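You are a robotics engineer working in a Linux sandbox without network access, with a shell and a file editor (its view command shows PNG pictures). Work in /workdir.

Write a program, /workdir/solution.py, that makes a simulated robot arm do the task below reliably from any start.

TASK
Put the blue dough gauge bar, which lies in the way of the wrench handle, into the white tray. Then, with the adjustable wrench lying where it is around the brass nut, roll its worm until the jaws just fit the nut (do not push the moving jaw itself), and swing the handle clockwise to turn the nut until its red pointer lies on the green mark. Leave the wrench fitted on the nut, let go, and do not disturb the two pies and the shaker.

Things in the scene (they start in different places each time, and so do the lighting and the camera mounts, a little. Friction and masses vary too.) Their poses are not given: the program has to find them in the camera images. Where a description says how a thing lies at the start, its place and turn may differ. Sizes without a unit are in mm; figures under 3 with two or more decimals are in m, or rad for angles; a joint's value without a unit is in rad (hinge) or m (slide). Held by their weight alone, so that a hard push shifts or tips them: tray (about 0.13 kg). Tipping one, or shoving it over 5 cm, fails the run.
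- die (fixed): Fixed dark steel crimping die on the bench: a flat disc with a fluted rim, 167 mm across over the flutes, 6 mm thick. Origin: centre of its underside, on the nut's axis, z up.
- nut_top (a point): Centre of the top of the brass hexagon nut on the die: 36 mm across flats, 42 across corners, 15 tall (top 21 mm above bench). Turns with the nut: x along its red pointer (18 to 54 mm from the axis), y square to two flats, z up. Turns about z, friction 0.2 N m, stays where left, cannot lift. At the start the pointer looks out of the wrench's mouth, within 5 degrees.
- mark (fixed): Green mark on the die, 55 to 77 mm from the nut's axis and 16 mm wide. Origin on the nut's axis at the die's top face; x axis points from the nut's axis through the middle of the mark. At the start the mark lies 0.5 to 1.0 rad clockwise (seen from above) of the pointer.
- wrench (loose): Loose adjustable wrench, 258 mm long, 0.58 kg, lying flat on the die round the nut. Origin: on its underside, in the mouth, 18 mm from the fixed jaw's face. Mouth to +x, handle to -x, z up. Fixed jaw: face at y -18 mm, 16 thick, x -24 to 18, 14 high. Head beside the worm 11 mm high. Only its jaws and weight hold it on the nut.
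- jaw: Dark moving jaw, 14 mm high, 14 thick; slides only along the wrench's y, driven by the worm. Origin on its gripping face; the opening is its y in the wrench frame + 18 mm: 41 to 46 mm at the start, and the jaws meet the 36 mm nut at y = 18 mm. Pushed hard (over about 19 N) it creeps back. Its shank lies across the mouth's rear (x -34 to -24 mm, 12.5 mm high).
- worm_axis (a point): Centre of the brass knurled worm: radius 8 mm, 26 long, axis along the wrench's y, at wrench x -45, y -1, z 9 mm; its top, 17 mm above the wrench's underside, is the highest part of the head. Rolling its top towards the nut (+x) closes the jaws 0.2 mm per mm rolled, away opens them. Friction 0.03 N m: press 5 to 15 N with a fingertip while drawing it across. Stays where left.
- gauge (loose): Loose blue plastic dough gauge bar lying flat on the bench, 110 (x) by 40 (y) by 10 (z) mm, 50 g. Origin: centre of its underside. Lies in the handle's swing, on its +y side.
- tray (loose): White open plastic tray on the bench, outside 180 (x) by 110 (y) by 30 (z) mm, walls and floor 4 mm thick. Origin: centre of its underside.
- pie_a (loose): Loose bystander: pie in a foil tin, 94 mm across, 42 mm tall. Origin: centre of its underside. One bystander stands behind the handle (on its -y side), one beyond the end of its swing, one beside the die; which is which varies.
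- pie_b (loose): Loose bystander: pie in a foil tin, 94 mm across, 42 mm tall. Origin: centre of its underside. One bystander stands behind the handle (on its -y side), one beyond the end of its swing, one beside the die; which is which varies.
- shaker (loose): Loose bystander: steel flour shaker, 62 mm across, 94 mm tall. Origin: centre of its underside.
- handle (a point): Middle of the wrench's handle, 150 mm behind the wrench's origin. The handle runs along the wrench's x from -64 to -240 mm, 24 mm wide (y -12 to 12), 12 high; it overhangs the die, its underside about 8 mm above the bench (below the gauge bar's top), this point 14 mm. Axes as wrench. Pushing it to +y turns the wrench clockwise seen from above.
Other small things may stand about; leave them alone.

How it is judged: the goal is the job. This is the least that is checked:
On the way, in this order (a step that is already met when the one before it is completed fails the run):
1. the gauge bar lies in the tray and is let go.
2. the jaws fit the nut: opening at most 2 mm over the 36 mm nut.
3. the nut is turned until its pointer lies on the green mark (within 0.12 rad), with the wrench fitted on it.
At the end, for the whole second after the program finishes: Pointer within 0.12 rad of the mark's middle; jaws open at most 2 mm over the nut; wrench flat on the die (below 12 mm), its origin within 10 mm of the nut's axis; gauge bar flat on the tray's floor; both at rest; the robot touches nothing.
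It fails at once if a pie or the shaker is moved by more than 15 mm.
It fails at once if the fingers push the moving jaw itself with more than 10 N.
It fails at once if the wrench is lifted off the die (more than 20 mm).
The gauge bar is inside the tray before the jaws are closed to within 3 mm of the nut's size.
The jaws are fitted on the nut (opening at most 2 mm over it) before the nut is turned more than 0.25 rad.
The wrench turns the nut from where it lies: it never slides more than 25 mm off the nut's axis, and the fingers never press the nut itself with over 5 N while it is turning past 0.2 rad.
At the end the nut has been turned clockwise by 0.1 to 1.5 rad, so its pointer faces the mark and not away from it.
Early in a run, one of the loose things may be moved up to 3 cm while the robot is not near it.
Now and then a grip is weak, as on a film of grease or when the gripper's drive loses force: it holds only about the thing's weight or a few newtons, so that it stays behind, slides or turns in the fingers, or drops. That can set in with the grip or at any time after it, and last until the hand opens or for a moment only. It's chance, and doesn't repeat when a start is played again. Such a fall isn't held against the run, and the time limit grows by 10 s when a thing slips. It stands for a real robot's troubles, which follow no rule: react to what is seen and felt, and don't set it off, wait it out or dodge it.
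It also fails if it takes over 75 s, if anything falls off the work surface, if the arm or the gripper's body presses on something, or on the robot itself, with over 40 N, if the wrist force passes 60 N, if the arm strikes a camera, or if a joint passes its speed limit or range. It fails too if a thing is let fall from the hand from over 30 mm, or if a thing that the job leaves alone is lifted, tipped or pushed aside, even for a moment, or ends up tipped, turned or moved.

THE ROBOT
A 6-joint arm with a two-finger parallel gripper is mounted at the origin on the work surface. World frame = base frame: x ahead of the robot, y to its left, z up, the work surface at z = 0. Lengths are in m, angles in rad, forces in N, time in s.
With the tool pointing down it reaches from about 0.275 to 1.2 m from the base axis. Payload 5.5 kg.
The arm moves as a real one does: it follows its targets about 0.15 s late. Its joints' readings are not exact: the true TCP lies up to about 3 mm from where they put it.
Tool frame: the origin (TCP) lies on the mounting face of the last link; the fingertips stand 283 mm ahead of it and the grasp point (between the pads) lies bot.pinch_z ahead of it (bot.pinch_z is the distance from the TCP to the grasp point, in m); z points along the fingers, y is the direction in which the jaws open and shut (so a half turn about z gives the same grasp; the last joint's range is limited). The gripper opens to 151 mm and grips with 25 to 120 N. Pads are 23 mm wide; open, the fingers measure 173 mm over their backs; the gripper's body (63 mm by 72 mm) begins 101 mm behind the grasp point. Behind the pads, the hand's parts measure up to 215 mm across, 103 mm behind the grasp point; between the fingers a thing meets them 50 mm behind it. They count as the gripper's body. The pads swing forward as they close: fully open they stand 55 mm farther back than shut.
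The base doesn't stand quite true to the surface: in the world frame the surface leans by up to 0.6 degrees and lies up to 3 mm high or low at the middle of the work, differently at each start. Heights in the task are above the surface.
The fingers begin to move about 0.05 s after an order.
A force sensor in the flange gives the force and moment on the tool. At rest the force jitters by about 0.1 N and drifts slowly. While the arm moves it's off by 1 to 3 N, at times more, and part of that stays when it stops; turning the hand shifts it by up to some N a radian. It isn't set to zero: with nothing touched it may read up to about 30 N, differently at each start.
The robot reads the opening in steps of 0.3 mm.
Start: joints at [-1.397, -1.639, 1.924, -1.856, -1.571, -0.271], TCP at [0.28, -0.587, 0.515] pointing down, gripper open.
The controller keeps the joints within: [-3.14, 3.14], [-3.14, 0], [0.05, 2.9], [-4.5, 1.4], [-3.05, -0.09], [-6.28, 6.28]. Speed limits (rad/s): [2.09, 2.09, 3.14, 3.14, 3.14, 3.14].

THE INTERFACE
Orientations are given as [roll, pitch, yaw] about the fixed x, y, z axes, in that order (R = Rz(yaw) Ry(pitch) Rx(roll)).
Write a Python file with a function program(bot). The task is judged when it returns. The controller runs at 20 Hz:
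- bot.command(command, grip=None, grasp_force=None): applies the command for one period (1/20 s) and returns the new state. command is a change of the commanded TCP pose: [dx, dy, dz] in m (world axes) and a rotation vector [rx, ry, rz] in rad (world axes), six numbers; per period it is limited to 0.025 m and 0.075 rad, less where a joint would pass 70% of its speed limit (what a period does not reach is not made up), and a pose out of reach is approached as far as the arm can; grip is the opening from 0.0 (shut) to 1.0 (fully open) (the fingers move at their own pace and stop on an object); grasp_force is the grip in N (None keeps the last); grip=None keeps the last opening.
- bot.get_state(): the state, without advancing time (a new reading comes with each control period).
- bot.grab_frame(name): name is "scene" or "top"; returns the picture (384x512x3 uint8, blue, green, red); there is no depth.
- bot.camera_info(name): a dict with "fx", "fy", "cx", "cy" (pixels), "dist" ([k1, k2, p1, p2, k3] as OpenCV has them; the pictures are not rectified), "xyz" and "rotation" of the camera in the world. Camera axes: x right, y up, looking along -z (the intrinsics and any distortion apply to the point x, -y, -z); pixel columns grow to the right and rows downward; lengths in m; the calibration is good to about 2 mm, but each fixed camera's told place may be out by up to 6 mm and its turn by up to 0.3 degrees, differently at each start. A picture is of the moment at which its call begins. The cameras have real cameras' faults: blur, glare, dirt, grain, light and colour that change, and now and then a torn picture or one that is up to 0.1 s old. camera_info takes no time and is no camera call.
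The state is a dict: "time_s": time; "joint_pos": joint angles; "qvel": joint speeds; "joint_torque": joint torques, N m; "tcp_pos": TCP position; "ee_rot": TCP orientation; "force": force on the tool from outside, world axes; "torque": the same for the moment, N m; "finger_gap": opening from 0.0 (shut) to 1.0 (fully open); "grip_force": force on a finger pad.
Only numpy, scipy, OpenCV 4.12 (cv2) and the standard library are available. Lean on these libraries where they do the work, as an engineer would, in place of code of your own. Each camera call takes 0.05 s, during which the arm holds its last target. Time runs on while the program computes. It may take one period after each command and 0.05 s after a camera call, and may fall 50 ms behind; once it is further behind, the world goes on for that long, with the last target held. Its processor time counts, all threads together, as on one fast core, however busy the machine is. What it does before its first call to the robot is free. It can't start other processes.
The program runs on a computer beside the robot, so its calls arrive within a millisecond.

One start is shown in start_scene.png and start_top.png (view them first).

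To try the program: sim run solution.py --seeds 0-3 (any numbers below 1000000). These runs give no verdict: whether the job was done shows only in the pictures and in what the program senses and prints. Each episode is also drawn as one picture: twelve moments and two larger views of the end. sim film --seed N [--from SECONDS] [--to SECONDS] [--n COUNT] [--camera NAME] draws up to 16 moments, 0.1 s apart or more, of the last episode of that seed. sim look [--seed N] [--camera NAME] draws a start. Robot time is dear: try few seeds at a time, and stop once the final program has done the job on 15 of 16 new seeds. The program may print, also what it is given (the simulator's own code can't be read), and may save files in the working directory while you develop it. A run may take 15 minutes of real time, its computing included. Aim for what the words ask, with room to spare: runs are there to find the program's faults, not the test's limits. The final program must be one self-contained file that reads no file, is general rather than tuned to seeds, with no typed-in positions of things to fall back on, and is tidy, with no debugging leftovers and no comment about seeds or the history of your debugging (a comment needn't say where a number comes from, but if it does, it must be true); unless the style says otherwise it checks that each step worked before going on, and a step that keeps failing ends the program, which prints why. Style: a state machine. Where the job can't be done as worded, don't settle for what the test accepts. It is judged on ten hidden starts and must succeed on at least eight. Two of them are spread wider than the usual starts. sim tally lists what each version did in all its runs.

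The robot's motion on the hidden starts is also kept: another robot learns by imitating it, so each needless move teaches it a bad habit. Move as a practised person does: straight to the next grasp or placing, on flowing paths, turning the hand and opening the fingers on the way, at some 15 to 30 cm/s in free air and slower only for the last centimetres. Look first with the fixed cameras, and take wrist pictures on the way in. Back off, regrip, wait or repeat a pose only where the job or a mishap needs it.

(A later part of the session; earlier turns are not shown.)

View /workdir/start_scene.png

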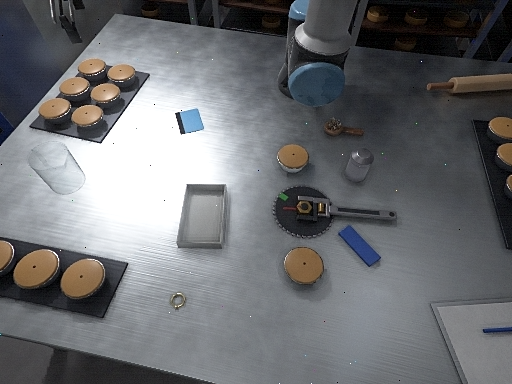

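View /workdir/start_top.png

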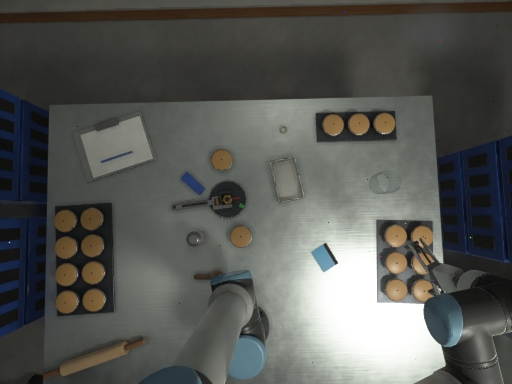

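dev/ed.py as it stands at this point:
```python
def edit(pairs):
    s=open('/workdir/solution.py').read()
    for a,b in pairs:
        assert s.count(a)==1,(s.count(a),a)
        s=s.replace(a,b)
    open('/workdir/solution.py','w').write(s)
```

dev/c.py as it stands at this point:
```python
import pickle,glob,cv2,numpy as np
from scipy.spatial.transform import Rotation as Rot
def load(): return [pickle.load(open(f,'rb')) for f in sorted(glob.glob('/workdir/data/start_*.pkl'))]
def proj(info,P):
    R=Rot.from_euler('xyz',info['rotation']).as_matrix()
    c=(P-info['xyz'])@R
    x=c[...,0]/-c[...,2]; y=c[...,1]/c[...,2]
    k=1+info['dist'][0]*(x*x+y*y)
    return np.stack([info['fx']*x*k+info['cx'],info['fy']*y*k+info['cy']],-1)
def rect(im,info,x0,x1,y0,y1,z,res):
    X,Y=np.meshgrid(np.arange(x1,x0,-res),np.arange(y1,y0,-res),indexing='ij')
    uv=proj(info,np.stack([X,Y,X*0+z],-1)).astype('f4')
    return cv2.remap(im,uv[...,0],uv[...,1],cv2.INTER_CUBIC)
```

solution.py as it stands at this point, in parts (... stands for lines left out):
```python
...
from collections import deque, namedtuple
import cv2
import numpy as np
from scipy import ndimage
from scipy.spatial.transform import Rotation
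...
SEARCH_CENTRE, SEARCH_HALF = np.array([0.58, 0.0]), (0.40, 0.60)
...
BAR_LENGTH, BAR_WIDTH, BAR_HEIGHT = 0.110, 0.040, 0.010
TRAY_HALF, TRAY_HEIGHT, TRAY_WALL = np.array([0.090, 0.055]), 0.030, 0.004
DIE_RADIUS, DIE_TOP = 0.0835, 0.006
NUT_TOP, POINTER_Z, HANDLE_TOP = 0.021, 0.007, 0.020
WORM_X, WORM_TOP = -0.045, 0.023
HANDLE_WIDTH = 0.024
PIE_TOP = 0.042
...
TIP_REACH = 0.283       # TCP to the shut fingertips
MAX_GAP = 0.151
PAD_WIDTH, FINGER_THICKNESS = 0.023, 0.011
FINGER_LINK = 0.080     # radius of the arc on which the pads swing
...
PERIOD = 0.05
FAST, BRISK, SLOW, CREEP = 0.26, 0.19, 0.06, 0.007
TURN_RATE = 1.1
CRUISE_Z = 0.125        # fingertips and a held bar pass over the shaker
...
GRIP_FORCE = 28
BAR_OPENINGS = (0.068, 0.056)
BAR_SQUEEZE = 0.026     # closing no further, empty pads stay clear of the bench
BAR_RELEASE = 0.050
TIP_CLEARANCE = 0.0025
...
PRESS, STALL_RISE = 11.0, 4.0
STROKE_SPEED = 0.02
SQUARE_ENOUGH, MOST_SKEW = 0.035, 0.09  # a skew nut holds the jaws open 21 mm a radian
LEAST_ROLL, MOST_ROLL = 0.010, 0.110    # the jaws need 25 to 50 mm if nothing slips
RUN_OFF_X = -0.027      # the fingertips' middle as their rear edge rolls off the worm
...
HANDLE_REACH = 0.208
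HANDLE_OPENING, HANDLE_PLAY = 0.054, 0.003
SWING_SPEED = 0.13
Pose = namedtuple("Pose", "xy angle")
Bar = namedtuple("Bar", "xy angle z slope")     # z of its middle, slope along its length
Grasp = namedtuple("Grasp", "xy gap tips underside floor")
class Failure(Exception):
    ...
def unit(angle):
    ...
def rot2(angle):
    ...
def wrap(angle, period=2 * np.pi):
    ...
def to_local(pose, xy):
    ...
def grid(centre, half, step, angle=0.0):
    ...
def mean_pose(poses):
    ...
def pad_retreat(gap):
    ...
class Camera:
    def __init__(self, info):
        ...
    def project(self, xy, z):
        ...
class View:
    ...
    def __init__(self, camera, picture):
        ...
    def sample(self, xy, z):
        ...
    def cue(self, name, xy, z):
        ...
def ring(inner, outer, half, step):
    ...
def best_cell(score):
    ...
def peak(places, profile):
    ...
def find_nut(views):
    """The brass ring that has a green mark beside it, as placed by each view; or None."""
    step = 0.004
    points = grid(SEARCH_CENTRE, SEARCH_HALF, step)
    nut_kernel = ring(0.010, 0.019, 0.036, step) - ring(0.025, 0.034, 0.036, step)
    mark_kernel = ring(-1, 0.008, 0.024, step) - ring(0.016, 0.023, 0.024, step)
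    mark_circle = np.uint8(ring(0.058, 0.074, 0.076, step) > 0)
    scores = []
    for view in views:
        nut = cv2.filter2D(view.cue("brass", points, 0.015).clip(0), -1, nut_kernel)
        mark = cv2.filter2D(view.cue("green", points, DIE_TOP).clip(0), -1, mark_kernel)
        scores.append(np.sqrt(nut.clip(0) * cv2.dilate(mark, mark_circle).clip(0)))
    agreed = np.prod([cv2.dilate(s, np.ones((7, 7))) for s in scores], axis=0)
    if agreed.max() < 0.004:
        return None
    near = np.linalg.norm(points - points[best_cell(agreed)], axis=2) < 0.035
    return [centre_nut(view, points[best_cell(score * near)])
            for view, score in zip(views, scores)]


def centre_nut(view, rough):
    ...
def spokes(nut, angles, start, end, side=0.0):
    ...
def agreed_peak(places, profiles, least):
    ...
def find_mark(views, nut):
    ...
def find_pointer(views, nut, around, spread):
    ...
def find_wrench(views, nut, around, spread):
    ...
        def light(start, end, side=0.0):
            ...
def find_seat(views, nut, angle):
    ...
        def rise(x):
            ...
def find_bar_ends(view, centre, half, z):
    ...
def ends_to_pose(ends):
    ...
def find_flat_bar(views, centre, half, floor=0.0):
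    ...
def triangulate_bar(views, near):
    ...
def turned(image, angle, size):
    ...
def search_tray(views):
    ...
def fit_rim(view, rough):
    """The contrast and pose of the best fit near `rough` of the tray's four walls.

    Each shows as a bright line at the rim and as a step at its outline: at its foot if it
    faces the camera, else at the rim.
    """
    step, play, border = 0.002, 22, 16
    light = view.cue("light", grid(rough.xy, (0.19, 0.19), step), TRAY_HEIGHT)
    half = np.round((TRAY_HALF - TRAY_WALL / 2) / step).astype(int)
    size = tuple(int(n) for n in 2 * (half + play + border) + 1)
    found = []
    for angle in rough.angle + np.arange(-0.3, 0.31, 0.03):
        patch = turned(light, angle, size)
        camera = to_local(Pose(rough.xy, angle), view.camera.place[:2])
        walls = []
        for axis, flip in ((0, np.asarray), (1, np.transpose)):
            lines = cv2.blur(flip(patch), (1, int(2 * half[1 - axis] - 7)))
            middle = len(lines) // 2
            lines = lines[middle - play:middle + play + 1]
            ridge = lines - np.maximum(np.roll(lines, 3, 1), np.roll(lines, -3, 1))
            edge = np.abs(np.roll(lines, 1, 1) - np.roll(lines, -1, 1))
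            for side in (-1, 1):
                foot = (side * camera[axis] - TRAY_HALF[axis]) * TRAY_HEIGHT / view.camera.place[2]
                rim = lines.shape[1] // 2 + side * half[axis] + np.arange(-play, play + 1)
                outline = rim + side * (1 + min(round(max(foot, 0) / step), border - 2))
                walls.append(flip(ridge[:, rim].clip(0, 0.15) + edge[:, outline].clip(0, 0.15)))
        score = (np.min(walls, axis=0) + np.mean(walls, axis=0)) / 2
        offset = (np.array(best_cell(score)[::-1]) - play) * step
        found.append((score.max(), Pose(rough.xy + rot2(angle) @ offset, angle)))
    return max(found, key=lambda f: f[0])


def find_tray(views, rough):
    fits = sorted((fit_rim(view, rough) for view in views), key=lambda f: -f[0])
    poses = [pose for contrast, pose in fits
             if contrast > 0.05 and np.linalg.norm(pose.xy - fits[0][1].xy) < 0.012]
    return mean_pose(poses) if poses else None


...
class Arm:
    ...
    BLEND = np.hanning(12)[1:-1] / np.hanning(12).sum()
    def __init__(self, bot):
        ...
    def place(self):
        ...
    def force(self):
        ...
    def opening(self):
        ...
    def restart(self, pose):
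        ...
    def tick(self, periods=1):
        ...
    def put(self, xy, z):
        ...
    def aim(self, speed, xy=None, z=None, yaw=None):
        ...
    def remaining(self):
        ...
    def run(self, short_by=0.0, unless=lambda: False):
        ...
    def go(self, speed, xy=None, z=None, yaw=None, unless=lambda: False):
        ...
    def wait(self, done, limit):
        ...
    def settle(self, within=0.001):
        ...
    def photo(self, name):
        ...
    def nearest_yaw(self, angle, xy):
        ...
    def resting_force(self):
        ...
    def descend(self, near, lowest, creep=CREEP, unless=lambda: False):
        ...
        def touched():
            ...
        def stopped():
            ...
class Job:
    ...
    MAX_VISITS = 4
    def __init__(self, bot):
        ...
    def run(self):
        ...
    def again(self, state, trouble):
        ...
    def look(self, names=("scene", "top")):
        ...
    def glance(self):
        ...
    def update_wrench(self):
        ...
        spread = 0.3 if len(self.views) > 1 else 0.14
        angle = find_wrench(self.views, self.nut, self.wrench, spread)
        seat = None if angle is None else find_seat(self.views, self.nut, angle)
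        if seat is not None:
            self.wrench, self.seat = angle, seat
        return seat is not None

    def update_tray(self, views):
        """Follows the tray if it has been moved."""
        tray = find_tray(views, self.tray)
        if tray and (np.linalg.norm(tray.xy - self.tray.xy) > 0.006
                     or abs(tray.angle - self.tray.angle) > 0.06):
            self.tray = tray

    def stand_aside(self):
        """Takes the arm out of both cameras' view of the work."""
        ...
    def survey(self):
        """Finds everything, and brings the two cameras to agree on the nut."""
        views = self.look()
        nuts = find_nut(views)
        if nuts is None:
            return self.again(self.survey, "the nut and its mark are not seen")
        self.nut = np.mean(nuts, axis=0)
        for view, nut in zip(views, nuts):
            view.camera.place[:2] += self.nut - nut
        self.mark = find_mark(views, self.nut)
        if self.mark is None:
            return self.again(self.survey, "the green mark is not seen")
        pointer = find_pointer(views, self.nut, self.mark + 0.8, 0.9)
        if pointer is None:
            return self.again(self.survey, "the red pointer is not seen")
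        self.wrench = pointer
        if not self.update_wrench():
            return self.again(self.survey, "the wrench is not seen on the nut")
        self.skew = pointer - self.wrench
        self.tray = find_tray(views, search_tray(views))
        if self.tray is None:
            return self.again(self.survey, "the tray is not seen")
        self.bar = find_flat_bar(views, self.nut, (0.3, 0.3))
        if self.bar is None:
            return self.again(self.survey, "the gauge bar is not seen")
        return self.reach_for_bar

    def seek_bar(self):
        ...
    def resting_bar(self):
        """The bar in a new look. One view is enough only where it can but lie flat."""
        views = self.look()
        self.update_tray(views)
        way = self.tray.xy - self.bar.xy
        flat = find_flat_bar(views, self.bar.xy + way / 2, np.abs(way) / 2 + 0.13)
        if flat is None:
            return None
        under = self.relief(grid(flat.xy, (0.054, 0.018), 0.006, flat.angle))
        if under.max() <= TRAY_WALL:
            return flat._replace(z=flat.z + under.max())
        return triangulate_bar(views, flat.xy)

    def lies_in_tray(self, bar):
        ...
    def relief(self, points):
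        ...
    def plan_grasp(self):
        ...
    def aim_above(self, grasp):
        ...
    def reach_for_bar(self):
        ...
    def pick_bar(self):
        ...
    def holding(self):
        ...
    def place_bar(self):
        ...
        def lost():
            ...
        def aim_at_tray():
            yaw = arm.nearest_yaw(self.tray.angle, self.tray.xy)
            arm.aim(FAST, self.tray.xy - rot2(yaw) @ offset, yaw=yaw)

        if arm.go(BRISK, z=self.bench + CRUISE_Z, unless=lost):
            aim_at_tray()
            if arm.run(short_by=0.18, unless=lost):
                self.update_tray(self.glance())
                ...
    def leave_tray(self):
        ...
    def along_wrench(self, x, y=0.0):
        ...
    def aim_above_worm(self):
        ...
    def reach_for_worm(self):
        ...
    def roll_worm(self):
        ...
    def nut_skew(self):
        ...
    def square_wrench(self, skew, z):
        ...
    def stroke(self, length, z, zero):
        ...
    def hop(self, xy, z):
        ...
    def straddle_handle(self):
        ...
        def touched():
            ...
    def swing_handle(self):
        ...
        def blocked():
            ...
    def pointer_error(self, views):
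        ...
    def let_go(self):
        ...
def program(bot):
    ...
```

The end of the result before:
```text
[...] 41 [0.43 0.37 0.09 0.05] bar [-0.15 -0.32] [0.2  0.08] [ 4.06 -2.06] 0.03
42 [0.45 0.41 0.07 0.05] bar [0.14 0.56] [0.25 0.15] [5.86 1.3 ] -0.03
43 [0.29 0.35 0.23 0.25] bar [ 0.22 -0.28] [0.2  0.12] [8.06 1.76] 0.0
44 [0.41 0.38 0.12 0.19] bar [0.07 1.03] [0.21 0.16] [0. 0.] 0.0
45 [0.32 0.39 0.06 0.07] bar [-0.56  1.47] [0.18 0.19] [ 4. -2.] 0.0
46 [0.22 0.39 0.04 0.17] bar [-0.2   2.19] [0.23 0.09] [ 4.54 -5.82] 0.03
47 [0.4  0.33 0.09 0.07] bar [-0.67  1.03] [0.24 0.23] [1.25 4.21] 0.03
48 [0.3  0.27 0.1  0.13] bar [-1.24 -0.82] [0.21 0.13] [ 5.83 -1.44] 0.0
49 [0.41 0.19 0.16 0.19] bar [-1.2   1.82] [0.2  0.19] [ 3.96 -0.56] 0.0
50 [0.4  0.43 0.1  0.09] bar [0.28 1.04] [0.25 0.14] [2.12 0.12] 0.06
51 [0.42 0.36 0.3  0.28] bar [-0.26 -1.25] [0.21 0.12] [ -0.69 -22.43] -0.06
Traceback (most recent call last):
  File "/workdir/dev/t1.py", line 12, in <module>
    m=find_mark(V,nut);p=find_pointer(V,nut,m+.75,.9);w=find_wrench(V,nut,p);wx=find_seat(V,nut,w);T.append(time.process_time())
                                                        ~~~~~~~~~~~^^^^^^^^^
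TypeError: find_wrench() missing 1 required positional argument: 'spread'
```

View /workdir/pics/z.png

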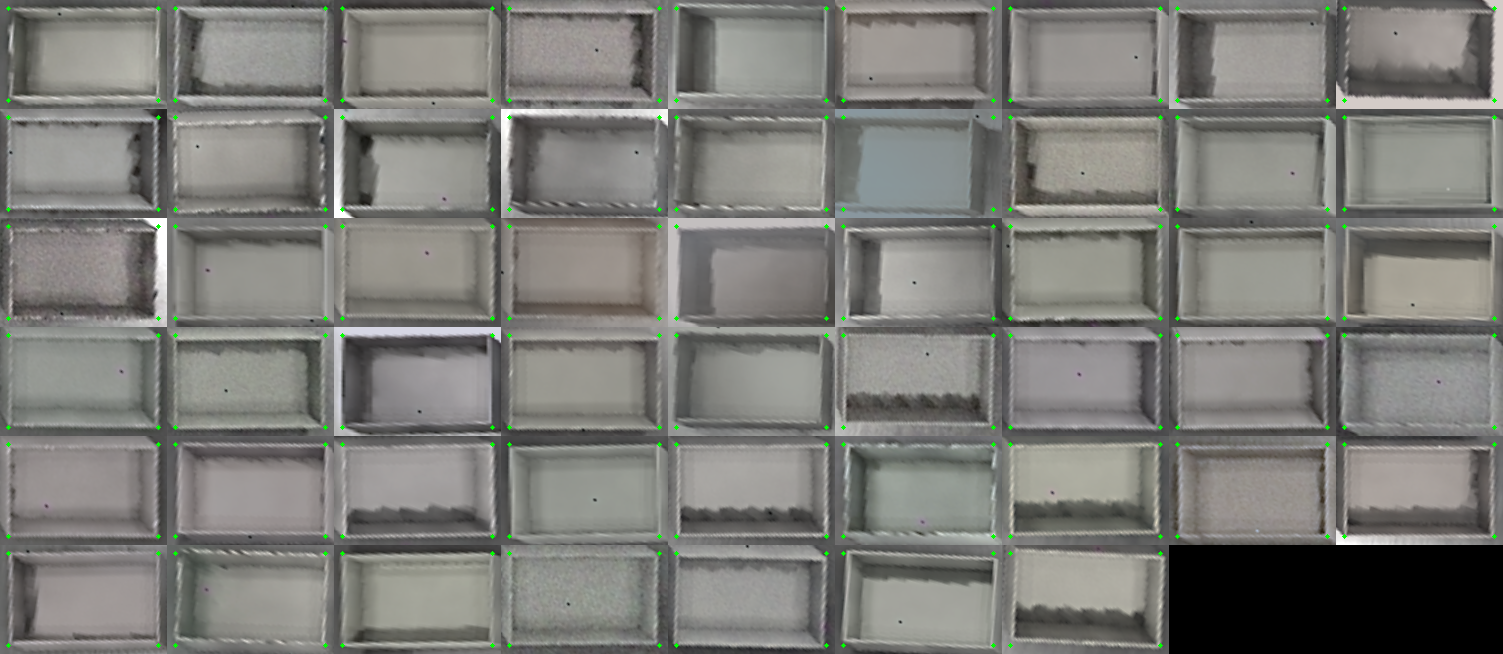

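```bash
cd /workdir; python3 - <<'E'
import sys;sys.path.insert(0,'dev')
from ed import edit
edit([('''        nut = cv2.filter2D(view.cue("brass", points, 0.015).clip(0), -1, nut_kernel)
''','''        brass = view.cue("brass", points, 0.015).clip(0)
        without_pies = cv2.morphologyEx(brass, cv2.MORPH_TOPHAT, pie_disc)
        nut = cv2.filter2D(without_pies, -1, nut_kernel)
'''),("    scores = []\n","    pie_disc = np.uint8(ring(-1, 0.026, 0.028, step) > 0)\n    scores = []\n")])
E
python3 dev/t2.py | cut -d']' -f1 | paste - - - -
cat > dev/t3.py <<'E'
from c import load
src=open('solution.py').read().replace("ridge[:, rim].clip(0, 0.15) + edge[:, outline].clip(0, 0.15)","ridge[:, rim].clip(LO, HI) + WE*edge[:, outline].clip(0, EC)").replace("np.maximum(np.roll(lines, 3, 1), np.roll(lines, -3, 1))","(MX*np.maximum(np.roll(lines, 3, 1), np.roll(lines, -3, 1))+(1-MX)*(np.roll(lines, 3, 1)+np.roll(lines, -3, 1))/2)")
exec(src)
S=[]
for d in load():
    V=[View(Camera(d[n+'_info']),d[n][0]) for n in('scene','top')]
    N=find_nut(V);nut=np.mean(N,0)
    for v,n in zip(V,N): v.camera.place[:2]+=nut-n
    S.append((V,search_tray(V)))
for MX in(1,.5,0):
 for LO,HI in((0,.15),(-.05,.1)):
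  for WE,EC in((.15,.3),(.3,.15),(.3,.3),(.6,.1)):
    F=[[fit_rim(v,r) for v in V] for V,r in S];e=np.array([np.linalg.norm(a[1].xy-b[1].xy) for a,b in F])*1e3
    print(MX,LO,HI,WE,EC,'med %.1f'%np.median(e),[(i,round(e[i])) for i in range(len(e)) if e[i]>8.5],'min %.3f %.3f'%(min(a[0] for a,b in F),min(b[0] for a,b in F)))
E
python3 dev/t3.py
```

```text
0 [0.38 0.36 0.08 0.03	1 [0.39 0.19 0.1  0.07	2 [0.41 0.36 0.08 0.08	3 [0.41 0.33 0.1  0.07
4 [0.27 0.3  0.09 0.08	5 [0.4  0.4  0.09 0.08	6 [0.42 0.36 0.08 0.06	7 [0.37 0.37 0.08 0.11
8 [0.38 0.43 0.1  0.08	9 [0.39 0.34 0.08 0.09	10 [0.43 0.38 0.06 0.08	11 [0.31 0.13 0.12 0.04
12 [0.32 0.35 0.05 0.04	13 [0.34 0.35 0.05 0.07	14 [0.15 0.38 0.05 0.06	15 [0.37 0.41 0.1  0.09
16 [0.39 0.34 0.08 0.08	17 [0.42 0.19 0.09 0.08	18 [0.33 0.32 0.1  0.05	19 [0.36 0.33 0.09 0.05
20 [0.29 0.34 0.09 0.07	21 [0.37 0.4  0.08 0.09	22 [0.27 0.36 0.06 0.06	23 [0.43 0.27 0.08 0.07
24 [0.38 0.39 0.1  0.08	25 [0.43 0.24 0.11 0.09	26 [0.35 0.41 0.04 0.08	27 [0.35 0.38 0.08 0.08
28 [0.38 0.42 0.08 0.07	29 [0.39 0.36 0.09 0.05	30 [0.3  0.27 0.07 0.08	31 [0.31 0.34 0.1  0.06
32 [0.44 0.41 0.1  0.06	33 [0.41 0.4  0.07 0.08	34 [0.19 0.34 0.04 0.1 	35 [0.41 0.27 0.1  0.13
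36 [0.4  0.35 0.1  0.07	37 [0.4  0.32 0.08 0.04	38 [0.37 0.36 0.1  0.08	39 [0.39 0.43 0.09 0.09
40 [0.38 0.28 0.07 0.06	41 [0.43 0.37 0.09 0.04	42 [0.45 0.4  0.07 0.05	43 [0.29 0.35 0.12 0.07
44 [0.41 0.38 0.06 0.09	45 [0.32 0.39 0.06 0.07	46 [0.22 0.38 0.04 0.08	47 [0.4  0.33 0.08 0.07
48 [0.3  0.27 0.1  0.07	49 [0.41 0.19 0.11 0.06	50 [0.4  0.43 0.1  0.09	51 [0.42 0.35 0.09 0.09
1 0 0.15 0.15 0.3 med 2.8 [(37, 9)] min 0.020 0.012
1 0 0.15 0.3 0.15 med 2.8 [(26, 29), (37, 9), (40, 17), (51, 20)] min 0.035 0.023
1 0 0.15 0.3 0.3 med 3.7 [(51, 18)] min 0.035 0.023
1 0 0.15 0.6 0.1 med 4.0 [(26, 29), (37, 9), (40, 19), (51, 20)] min 0.056 0.041
1 -0.05 0.1 0.15 0.3 med 4.6 [(1, 32), (8, 56), (10, 38), (11, 38), (12, 57), (14, 28), (15, 20), (17, 40), (18, 30), (25, 24), (26, 61), (29, 44), (31, 11), (32, 49), (37, 36), (38, 46), (40, 42), (41, 49), (42, 53), (43, 22), (46, 32), (50, 59), (51, 24)] min 0.005 0.001
1 -0.05 0.1 0.3 0.15 med 3.5 [(10, 28), (11, 23), (12, 57), (14, 16), (17, 40), (18, 30), (26, 61), (29, 44), (31, 31), (37, 34), (40, 40), (41, 49), (43, 22), (50, 59), (51, 10)] min 0.007 0.002
1 -0.05 0.1 0.3 0.3 med 4.0 [(10, 28), (11, 23), (12, 51), (14, 16), (17, 40), (18, 31), (26, 38), (29, 42), (31, 28), (37, 32), (40, 20), (41, 49), (43, 24)] min 0.015 0.002
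1 -0.05 0.1 0.6 0.1 med 2.8 [(12, 53), (14, 15), (26, 26), (29, 44), (41, 24)] min 0.021 0.005
0.5 0 0.15 0.15 0.3 med 2.2 [] min 0.049 0.014
0.5 0 0.15 0.3 0.15 med 2.1 [(12, 12)] min 0.057 0.023
0.5 0 0.15 0.3 0.3 med 2.8 [] min 0.059 0.023
0.5 0 0.15 0.6 0.1 med 2.8 [(12, 14), (26, 30)] min 0.069 0.041
0.5 -0.05 0.1 0.15 0.3 med 2.7 [(10, 26), (12, 20), (15, 20), (26, 14), (41, 24)] min 0.033 0.008
0.5 -0.05 0.1 0.3 0.15 med 2.7 [(10, 26), (12, 23), (15, 20), (26, 14), (41, 24)] min 0.042 0.014
0.5 -0.05 0.1 0.3 0.3 med 2.7 [(10, 26), (12, 18), (15, 20), (26, 14), (41, 24)] min 0.051 0.014
0.5 -0.05 0.1 0.6 0.1 med 2.8 [(12, 18), (26, 14), (41, 22)] min 0.058 0.024
0 0 0.15 0.15 0.3 med 2.1 [(14, 16)] min 0.083 0.042
0 0 0.15 0.3 0.15 med 2.6 [(12, 20)] min 0.089 0.046
0 0 0.15 0.3 0.3 med 2.2 [] min 0.092 0.046
0 0 0.15 0.6 0.1 med 2.8 [(12, 20)] min 0.098 0.058
0 -0.05 0.1 0.15 0.3 med 2.7 [(14, 16), (17, 12)] min 0.071 0.042
0 -0.05 0.1 0.3 0.15 med 2.2 [(12, 18)] min 0.077 0.046
0 -0.05 0.1 0.3 0.3 med 2.2 [] min 0.080 0.046
0 -0.05 0.1 0.6 0.1 med 2.8 [(12, 20)] min 0.086 0.057
```

```bash
cd /workdir; python3 - <<'E'
import sys;sys.path.insert(0,'dev')
from ed import edit
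edit([('''            ridge = lines - np.maximum(np.roll(lines, 3, 1), np.roll(lines, -3, 1))
            edge = np.abs(np.roll(lines, 1, 1) - np.roll(lines, -1, 1))
''','''            beside = np.array([np.roll(lines, 3, 1), np.roll(lines, -3, 1)])
            ridge = (lines - (beside.max(axis=0) + beside.mean(axis=0)) / 2).clip(0, 0.15)
            edge = np.abs(np.roll(lines, 1, 1) - np.roll(lines, -1, 1)).clip(0, 0.3)
'''),
("flip(ridge[:, rim].clip(0, 0.15) + edge[:, outline].clip(0, 0.15))","flip(ridge[:, rim] + 0.22 * edge[:, outline])"),
("contrast > 0.05 and","contrast > 0.035 and"),
('''        views = self.look()
        self.update_tray(views)
''','''        views = self.look()
'''),
('''    def update_tray(self, views):
        """Follows the tray if it has been moved."""
        tray = find_tray(views, self.tray)
''','''    def update_tray(self):
        """Follows the tray if it has been moved, unless the hand is close enough to hide it."""
        if np.linalg.norm(self.arm.place[:2] - self.tray.xy) < 0.18:
            return
        tray = find_tray(self.glance(), self.tray)
'''),
("self.update_tray(self.glance())","self.update_tray()"),
("agreed.max() < 0.004","agreed.max() < 0.015"),
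])
E
sed -i 's/< 0.004/< 0.015/g' dev/t2.py; python3 dev/t2.py | awk '{print}' | cut -d']' -f3- | paste - - ; sed -n '/^class Job/,$p' solution.py
```

```text
 [0.19 0.1 ] [1.77 1.87] 0.03	 [0.2  0.07] [0. 0.] 0.0
 [0.2  0.16] [1.94 2.  ] -0.03	 [0.17 0.18] [8.22 0.6 ] 0.0
 [0.12 0.08] [ 0.73 -2.07] 0.03	 [0.18 0.14] [2.25 5.91] 0.0
 [0.18 0.12] [ 2.19 -1.79] 0.0	 [0.14 0.07] [ 0.3  -0.18] 0.03
 [0.11 0.07] [0.4  1.96] 0.0	 [0.18 0.1 ] [0.25 1.8 ] 0.03
 [0.17 0.04] [2.19 1.79] 0.0	 [0.13 0.07] [-2.    0.06] 0.0
 [0.08 0.02] [-2.12  2.12] -0.03	 [0.17 0.05] [-1.99 -0.2 ] 0.0
 [0.05 0.1 ] [-1.99 -0.2 ] 0.0	 [0.17 0.07] [-0.24  1.88] 0.03
 [0.13 0.12] [ 2.19 -1.79] 0.0	 [0.2  0.05] [1.4  2.51] -0.03
 [0.08 0.04] [0.28 1.98] 0.0	 [0.11 0.11] [ 0.4  -1.96] 0.0
 [0.13 0.11] [ 1.76 -2.21] 0.0	 [0.06 0.11] [2.63 1.61] 0.03
 [0.08 0.13] [3.98 0.4 ] 0.0	 [0.17 0.09] [-0.27  1.92] 0.03
 [0.16 0.13] [-1.98  0.28] 0.0	 [0.17 0.07] [1.42 4.24] 0.0
 [0.19 0.04] [5.88 1.19] 0.0	 [0.14 0.11] [0.16 2.  ] -0.03
 [0.16 0.08] [1.95 1.8 ] 0.03	 [0.11 0.04] [-4.36  1.4 ] -0.03
 [0.14 0.09] [0.28 1.98] 0.0	 [0.09 0.07] [0. 0.] 0.0
 [0.17 0.07] [-1.96  0.42] 0.0	 [0.16 0.12] [ 1.99 -0.2 ] 0.0
 [0.17 0.09] [-1.95  0.46] 0.0	 [0.16 0.14] [-2.24 -2.  ] -0.03
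 [0.16 0.09] [-0.19 -0.02] -0.03	 [0.18 0.07] [-0.  4.] 0.03
 [0.18 0.09] [-1.92  2.08] 0.0	 [0.18 0.08] [-2.31  1.63] 0.0
 [0.18 0.04] [4.2  1.54] 0.0	 [0.14 0.03] [0. 0.] 0.0
 [0.19 0.06] [6.47 3.18] 0.0	 [0.14 0.07] [2.06 1.94] 0.0
 [0.14 0.13] [-0.22  0.2 ] -0.03	 [0.17 0.14] [ 4. -2.] 0.0
 [0.16 0.05] [ 4.13 -1.72] 0.0	 [0.16 0.18] [1.63 2.31] 0.0
 [0.15 0.1 ] [2.42 1.46] 0.0	 [0.18 0.13] [ 3.96 -0.56] 0.0
 [0.2  0.05] [ 0.34 -1.97] 0.0	 [0.17 0.05] [2.76 3.52] 0.0
class Job:
    """The state machine. Each state is a method that returns the next state, or None."""

    MAX_VISITS = 4

    def __init__(self, bot):
        self.arm = Arm(bot)
        self.cameras = {name: Camera(bot.camera_info(name)) for name in ("scene", "top")}
        self.views = []
        self.trouble = ""       # why the last step has to be done again
        self.bench = 0.0        # world z of the bench, once felt
        self.bench_doubt = 0.008
        self.nut = self.mark = self.wrench = self.tray = self.bar = None
        self.seat = 0.0         # the wrench's origin, ahead of the nut's axis
        self.skew = 0.0         # the pointer's angle from the wrench's axis
        self.felt_shift = np.zeros(2)   # where the worm was felt, less where it was seen
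        self.hold = (np.zeros(2), 0.0)  # the held bar's middle and underside, from the hand
        self.rolled = 0.0
        self.rolling_drags = []
        self.hand_angle = self.swing_to = None  # as directions of the wrench's x axis
        self.error = None       # the pointer's angle short of the mark, as last seen

    def run(self):
        state, visits = self.survey, {}
        while state:
            name = state.__name__
            visits[name] = visits.get(name, 0) + 1
            if visits[name] > self.MAX_VISITS:
                raise Failure(f"{name} keeps failing: {self.trouble}")
            state = state()

    def again(self, state, trouble):
        self.trouble = trouble
        print(f"{self.arm.state['time_s']:.1f} s: {trouble}")
        return state

    def look(self, names=("scene", "top")):
        self.views = [View(self.cameras[name], self.arm.photo(name)) for name in names]
        return self.views

    def glance(self):
        """A look with the scene camera alone: at work, the arm is in the top camera's way."""
        return self.look(["scene"])

    def update_wrench(self):
        """Refreshes the wrench's pose from the last look; says if it was seen.

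        A glance searches only close by, since the dark fingers can pass for the groove.
        """
        spread = 0.3 if len(self.views) > 1 else 0.14
        angle = find_wrench(self.views, self.nut, self.wrench, spread)
        seat = None if angle is None else find_seat(self.views, self.nut, angle)
        if seat is not None:
            self.wrench, self.seat = angle, seat
        return seat is not None

    def update_tray(self):
        """Follows the tray if it has been moved, unless the hand is close enough to hide it."""
        if np.linalg.norm(self.arm.place[:2] - self.tray.xy) < 0.18:
            return
        tray = find_tray(self.glance(), self.tray)
        if tray and (np.linalg.norm(tray.xy - self.tray.xy) > 0.006
                     or abs(tray.angle - self.tray.angle) > 0.06):
            self.tray = tray

    def stand_aside(self):
        """Takes the arm out of both cameras' view of the work."""
        arm = self.arm
        arm.go(BRISK, z=self.bench + CRUISE_Z)
        bearing = np.arctan2(self.nut[1], self.nut[0]) - 0.75
        arm.go(FAST, xy=0.5 * unit(bearing), z=self.bench + CRUISE_Z + 0.05)
        arm.settle(0.02)

    # -- looking

    def survey(self):
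        """Finds everything, and brings the two cameras to agree on the nut."""
        views = self.look()
        nuts = find_nut(views)
        if nuts is None:
            return self.again(self.survey, "the nut and its mark are not seen")
        self.nut = np.mean(nuts, axis=0)
        for view, nut in zip(views, nuts):
            view.camera.place[:2] += self.nut - nut
        self.mark = find_mark(views, self.nut)
        if self.mark is None:
            return self.again(self.survey, "the green mark is not seen")
        pointer = find_pointer(views, self.nut, self.mark + 0.8, 0.9)
        if pointer is None:
            return self.again(self.survey, "the red pointer is not seen")
        self.wrench = pointer
        if not self.update_wrench():
            return self.again(self.survey, "the wrench is not seen on the nut")
        self.skew = pointer - self.wrench
        self.tray = find_tray(views, search_tray(views))
        if self.tray is None:
            return self.again(self.survey, "the tray is not seen")
        self.bar = find_flat_bar(views, self.nut, (0.3, 0.3))
        if self.bar is None:
            return self.again(self.survey, "the gauge bar is not seen")
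        return self.reach_for_bar

    def seek_bar(self):
        """Finds the bar after it was missed, lost or badly laid down."""
        self.arm.gap = max(self.arm.gap, BAR_RELEASE)
        self.arm.go(BRISK, z=self.bench + CRUISE_Z)
        self.arm.settle(0.005)
        bar = self.resting_bar()
        if bar is None:
            self.stand_aside()
            bar = self.resting_bar()
            self.update_wrench()
        if bar is None:
            return self.again(self.seek_bar, "the gauge bar is not seen")
        self.bar = bar
        return self.reach_for_worm if self.lies_in_tray(bar) else self.pick_bar

    def resting_bar(self):
        """The bar in a new look. One view is enough only where it can but lie flat."""
        views = self.look()
        way = self.tray.xy - self.bar.xy
        flat = find_flat_bar(views, self.bar.xy + way / 2, np.abs(way) / 2 + 0.13)
        if flat is None:
            return None
        under = self.relief(grid(flat.xy, (0.054, 0.018), 0.006, flat.angle))
        if under.max() <= TRAY_WALL:
            return flat._replace(z=flat.z + under.max())
        return triangulate_bar(views, flat.xy)

    def lies_in_tray(self, bar):
        corners = grid(bar.xy, (BAR_LENGTH / 2, BAR_WIDTH / 2), 0.005, bar.angle)
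        inside = np.all(np.abs(to_local(self.tray, corners)) < TRAY_HALF + 0.003)
        return inside and bar.z < TRAY_WALL + BAR_HEIGHT + 0.002 and abs(bar.slope) < 0.12

    def relief(self, points):
        """Height of the die, wrench, tray and pies at a grid of points."""
        x, y = np.moveaxis(to_local(Pose(self.nut, self.wrench), points), -1, 0)
        outside_tray = (np.abs(to_local(self.tray, points)) - TRAY_HALF).max(axis=-1)
        on_die = np.hypot(x, y) < DIE_RADIUS
        brassy = np.max([v.cue("brass", points, PIE_TOP) for v in self.views], axis=0) > 0.3
        return np.max([
            DIE_TOP * on_die,
            WORM_TOP * ((-0.066 < x) & (x < 0.022) & (-0.035 < y) & (y < 0.043)),
            HANDLE_TOP * ((-0.242 < x) & (x < 0) & (np.abs(y) < HANDLE_WIDTH / 2)),
            TRAY_WALL * (outside_tray < 0),
            TRAY_HEIGHT * (np.abs(outside_tray + TRAY_WALL / 2) < TRAY_WALL),
            PIE_TOP * ndimage.binary_opening(brassy & ~on_die),
        ], axis=0)

    # -- the gauge bar

    def plan_grasp(self):
        """Where along the bar, how wide and how low the fingers get the best hold of it."""
        bar, options = self.bar, []
        for along in (0, -0.012, 0.012, -0.024, 0.024, -0.038, 0.038):
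            xy = bar.xy + along * unit(bar.angle)
            underside = max(bar.z + bar.slope * along - BAR_HEIGHT / 2, 0)
            for gap in BAR_OPENINGS:
                half = (PAD_WIDTH / 2 + 0.005, gap / 2 + FINGER_THICKNESS + 0.004)
                points = grid(xy, half, 0.003, bar.angle)
                beside = np.abs(to_local(Pose(xy, bar.angle), points)[..., 1]) > BAR_WIDTH / 2
                floor = self.relief(points)[beside].max()
                tips = max(floor, underside) + TIP_CLEARANCE
                merit = underside - tips - 0.06 * abs(along) + 0.2 * gap
                options.append((merit, Grasp(xy, gap, tips, underside, floor)))
        grasp = max(options, key=lambda o: o[0])[1]
        if grasp.tips > grasp.underside + BAR_HEIGHT - 0.001:
            raise Failure("there is no room for the fingers beside the gauge bar")
        return grasp

    def aim_above(self, grasp):
        self.arm.gap = grasp.gap
        self.arm.aim(FAST, grasp.xy, self.bench + CRUISE_Z,
                     self.arm.nearest_yaw(self.bar.angle, grasp.xy))

    def reach_for_bar(self):
        """Heads for the bar and looks again on the way in, in case it has been moved."""
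        self.aim_above(self.plan_grasp())
        self.arm.run(short_by=0.03)
        bar = find_flat_bar(self.glance(), self.bar.xy, (0.06, 0.06))
        self.bar = bar or self.bar
        return self.pick_bar

    def pick_bar(self):
        arm, grasp = self.arm, self.plan_grasp()
        self.aim_above(grasp)
        arm.run()
        swing = pad_retreat(grasp.gap) - pad_retreat(BAR_WIDTH)
        if grasp.floor <= DIE_TOP and grasp.underside < grasp.floor + 0.004:
            # The bar is too thin to be taken by sight: feel for the ground beside it.
            ground = self.bench + grasp.floor - pad_retreat(grasp.gap)
            touched = arm.descend(ground + self.bench_doubt, ground - 0.012)
            if touched and grasp.floor == 0 and arm.place[2] < ground + self.bench_doubt:
                self.bench += arm.place[2] - ground
                self.bench_doubt = 0.005
        else:
            z = self.bench + grasp.tips - pad_retreat(BAR_WIDTH)
            touched = arm.descend(z + 0.003, z, creep=CREEP / 2)
        if touched:
            # The pads swing down as they close, so the hand rises by as much.
            z = arm.place[2]
            arm.put(arm.sent[:2], z + swing + TIP_CLEARANCE)
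            arm.wait(lambda: arm.place[2] > z + 0.0005, 0.5)
        arm.gap = BAR_SQUEEZE
        arm.wait(lambda: arm.state["grip_force"] > GRIP_FORCE / 2 or not self.holding(), 0.6)
        if not self.holding() or arm.opening > BAR_WIDTH + 0.006:
            arm.gap = grasp.gap
            return self.again(self.seek_bar, "the fingers did not close on the gauge bar")
        lowest = grasp.underside - abs(self.bar.slope) * 0.01
        self.hold = (to_local(Pose(grasp.xy, arm.sent[3]), self.bar.xy),
                     self.bench + lowest - arm.goal[2])
        return self.place_bar

    def holding(self):
        return self.arm.opening > BAR_WIDTH - 0.007

    def place_bar(self):
        arm = self.arm
        offset, underside = self.hold

        def lost():
            return not self.holding()

        def aim_at_tray():
            yaw = arm.nearest_yaw(self.tray.angle, self.tray.xy)
            arm.aim(FAST, self.tray.xy - rot2(yaw) @ offset, yaw=yaw)

        if arm.go(BRISK, z=self.bench + CRUISE_Z, unless=lost):
            aim_at_tray()
            if arm.run(short_by=0.18, unless=lost):
                self.update_tray()
                aim_at_tray()
                arm.run(unless=lost)
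        floor = self.bench + TRAY_WALL - underside
        touched = not lost() and arm.descend(floor + 0.008, floor - 0.008, 0.011, unless=lost)
        if lost():
            if arm.sent[2] < arm.place[2] - 0.001:
                arm.put(arm.sent[:2], arm.place[2] + 0.005)
            arm.aim(FAST, arm.lead[:2], yaw=arm.lead[3])
            return self.again(self.seek_bar, "the gauge bar slipped from the fingers")
        arm.gap = BAR_RELEASE
        arm.put(arm.sent[:2], arm.place[2] + 0.001 * touched)
        arm.wait(lambda: arm.opening > BAR_WIDTH + 0.004, 0.5)
        return self.leave_tray

    def leave_tray(self):
        """Starts for the worm and checks on the way that the bar lies in the tray."""
        arm = self.arm
        arm.go(BRISK, z=self.bench + CRUISE_Z)
        self.aim_above_worm()
        arm.run(short_by=0.03)
        self.glance()
        self.update_wrench()
        bar = (find_flat_bar(self.views, self.tray.xy, (0.07, 0.07), TRAY_WALL)
               or find_flat_bar(self.look(), self.tray.xy, (0.07, 0.07), TRAY_WALL))
        if bar and self.lies_in_tray(bar):
            return self.reach_for_worm
        return self.again(self.seek_bar, "the gauge bar is not seen lying in the tray")

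    # -- the worm

    def along_wrench(self, x, y=0.0):
        return self.nut + self.felt_shift + rot2(self.wrench) @ (x, y)

    def aim_above_worm(self):
        xy = self.along_wrench(self.seat + WORM_X - 0.002, -0.001)
        self.arm.gap = 0.0
        self.arm.aim(FAST, xy, self.bench + CRUISE_Z, self.arm.nearest_yaw(self.wrench, xy))

    def reach_for_worm(self):
        self.aim_above_worm()
        self.arm.run()
        top = self.bench + WORM_TOP
        if not self.arm.descend(top + 0.004, top - 0.005, creep=0.005):
            self.stand_aside()
            self.look()
            self.update_wrench()
            return self.again(self.reach_for_worm, "the fingertips did not find the worm")
        return self.roll_worm

    def roll_worm(self):
        """Draws the shut fingertips over the worm, stroke by stroke, until the jaws fit."""
        arm = self.arm
        zero = arm.resting_force()
        z = arm.place[2] - 0.0005
        arm.put(arm.sent[:2], z)
        length, edge, squarings = PAD_WIDTH + 0.008, None, 0
        while self.rolled < MOST_ROLL:
            outcome, z = self.stroke(length, z, zero)
            here, forward = arm.place[:2], unit(self.wrench)
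            if outcome == "ran off":
                self.felt_shift += forward * ((here - self.along_wrench(RUN_OFF_X)) @ forward)
                edge = here
            if self.rolled < (LEAST_ROLL if outcome == "stalled" else 0.004):
                if outcome == "stalled":
                    self.felt_shift += 0.007 * forward
                arm.put(here, z + 0.004)
                arm.go(SLOW, z=z + 0.014)
                return self.again(self.reach_for_worm, "the fingertips came down off the worm")
            if outcome != "stalled":
                edge = here if edge is None else edge
                length = PAD_WIDTH - 0.0035
                self.hop(here + ((edge - here) @ forward - length - 0.003) * forward, z)
                continue
            arm.put(here - 0.001 * forward, z)
            skew = self.nut_skew()
            if abs(skew) < SQUARE_ENOUGH or squarings == 2:
                if abs(skew) > MOST_SKEW:
                    raise Failure("the nut stays askew in the jaws")
                return self.straddle_handle
            squarings += 1
            self.square_wrench(skew, z)
            length = PAD_WIDTH if edge is None else max((edge - here) @ forward - 0.002, 0)
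        raise Failure("the worm does not stall: the jaws have not met the nut")

    def nut_skew(self):
        """The pointer's angle from the wrench's axis; the jaws also stall on a skew nut."""
        pointer = find_pointer(self.glance(), self.nut, self.wrench, 0.7)
        if self.update_wrench() and pointer is not None:
            self.skew = pointer - self.wrench
        return self.skew

    def square_wrench(self, skew, z):
        """Eases the worm sideways under the fingertips, turning the jaws square to the nut."""
        start = self.arm.sent[:2]
        sideways = 1.1 * skew * WORM_X * unit(self.wrench + np.pi / 2)
        for share in np.linspace(0, 1, 7)[1:]:
            self.arm.put(start + share * sideways, z - 0.0001)
        self.wrench += skew
        self.skew = 0.0

    def stroke(self, length, z, zero):
        """One stroke at steady pressure. Returns how it ended and the height that pressed."""
        arm, forward = self.arm, unit(self.wrench)
        start, drawn, pressing_z, pressed = arm.sent[:2], 0.0, z, False
        for _ in range(round(3.0 / PERIOD)):
            press, drag = (arm.force - zero)[2], -(arm.force - zero)[:2] @ forward
            rolling = np.median(self.rolling_drags) if len(self.rolling_drags) > 4 else 6.5
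            if drag > rolling + STALL_RISE:
                return "stalled", pressing_z
            if press < 0.45 * PRESS and (pressed or z < pressing_z - 0.0005):
                return "ran off", pressing_z
            if drawn >= length:
                return "done", pressing_z
            if press > (0.95 if pressed else 0.8) * PRESS:
                pressed, pressing_z = True, z
            if press > 0.4 * PRESS:
                drawn += STROKE_SPEED * PERIOD
                self.rolled += STROKE_SPEED * PERIOD
                if pressed and drawn > 0.007:
                    self.rolling_drags.append(drag)
            if press > 2 or arm.place[2] < z + 0.0003:
                z += np.clip(9e-6 * (press - PRESS), -1e-4, 1e-4)
            arm.put(start + drawn * forward, z)
        raise Failure("the fingertips cannot press on the worm")

    def hop(self, xy, z):
        """A low arc back to the start of the next stroke."""
        start = self.arm.sent[:2]
        for phase in np.linspace(0, np.pi, 11)[1:]:
            self.arm.put(start + (xy - start) * (1 - np.cos(phase)) / 2, z + 0.004 * np.sin(phase))

    # -- the handle

    def straddle_handle(self):
        """Sets a finger either side of the handle, loosely, so the wrench pivots on the nut."""
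        arm = self.arm
        arm.put(arm.sent[:2], arm.sent[2] + 0.002)
        arm.go(BRISK, z=max(arm.goal[2], self.bench + 0.055))
        arm.gap = HANDLE_OPENING
        arm.go(FAST, self.along_wrench(-HANDLE_REACH),
               yaw=arm.sent[3] + wrap(self.wrench - arm.sent[3], np.pi))
        zero = arm.resting_force()[2]

        def touched():
            return arm.force[2] - zero > 6

        arm.go(0.1, z=self.bench + 0.010, unless=touched)
        arm.wait(lambda: touched() or arm.place[2] < self.bench + 0.014, 1.0)
        if touched():
            arm.put(arm.sent[:2], arm.place[2] + 0.005)
            self.stand_aside()
            self.look()
            self.update_wrench()
            return self.again(self.straddle_handle, "a finger landed on something")
        arm.gap = HANDLE_WIDTH + 2 * HANDLE_PLAY
        self.hand_angle = self.wrench
        self.swing_to = self.mark - HANDLE_PLAY / HANDLE_REACH - 0.015
        return self.swing_handle

    def swing_handle(self):
        """Carries the handle round the nut's axis, then reads the pointer."""
        arm = self.arm
        turn = wrap(self.swing_to - self.hand_angle)
        zero, yaw = arm.resting_force(), arm.goal[3]
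        centre = self.nut + self.felt_shift

        def blocked():
            return np.linalg.norm(arm.force - zero) > 20

        steps = int(np.ceil(abs(turn) * HANDLE_REACH / (SWING_SPEED * PERIOD)))
        for share in np.linspace(0, 1, steps + 1)[1:]:
            # Drifting slightly inwards, the pad's friction keeps the mouth on the nut.
            reach = HANDLE_REACH - 0.004 * abs(turn) * share
            if not arm.go(FAST, centre - reach * unit(self.hand_angle + share * turn),
                          yaw=yaw + share * turn, unless=blocked):
                raise Failure("the handle is blocked")
        self.hand_angle += turn
        self.wrench = self.hand_angle
        arm.settle()
        error = self.error = self.pointer_error(self.glance())
        if error is None or abs(error) < 0.05:
            return self.let_go
        reverse = error * turn > 0
        self.swing_to -= error + reverse * np.sign(error) * 2 * HANDLE_PLAY / HANDLE_REACH
        return self.again(self.swing_handle, f"the pointer is {error:+.2f} rad off the mark")

    def pointer_error(self, views):
        pointer = find_pointer(views, self.nut, self.mark + 0.4, 1.2)
        return None if pointer is None else pointer - self.mark

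    def let_go(self):
        """Lifts the hand clear and checks the finished job."""
        arm = self.arm
        arm.gap = HANDLE_WIDTH + 0.018
        arm.tick()
        arm.go(BRISK, z=self.bench + CRUISE_Z)
        arm.settle(0.005)
        error = self.pointer_error(self.glance())
        if error is None:
            error = self.error
        if error is None:
            self.stand_aside()
            error = self.pointer_error(self.look())
        if error is None:
            raise Failure("the pointer cannot be seen to check it")
        if self.update_wrench():
            if abs(self.seat) > 0.010:
                raise Failure("the wrench has slid off the nut")
            if abs(wrap(self.mark + error - self.wrench)) > MOST_SKEW:
                return self.again(self.reach_for_worm, "the jaws are slack on the nut")
        if abs(error) > 0.08:
            return self.again(self.straddle_handle, f"the pointer is {error:+.2f} rad off the mark")
        print(f"Done: the pointer is {error:+.3f} rad from the middle of the mark.")
        return None


def program(bot):
    job = Job(bot)
    try:
        job.run()
    except Failure as failure:
        print(f"Stopped: {failure}")
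        job.arm.restart(job.arm.sent)
        job.arm.go(BRISK, z=max(job.arm.sent[2], job.bench + CRUISE_Z))
        job.arm.settle(0.005)
```

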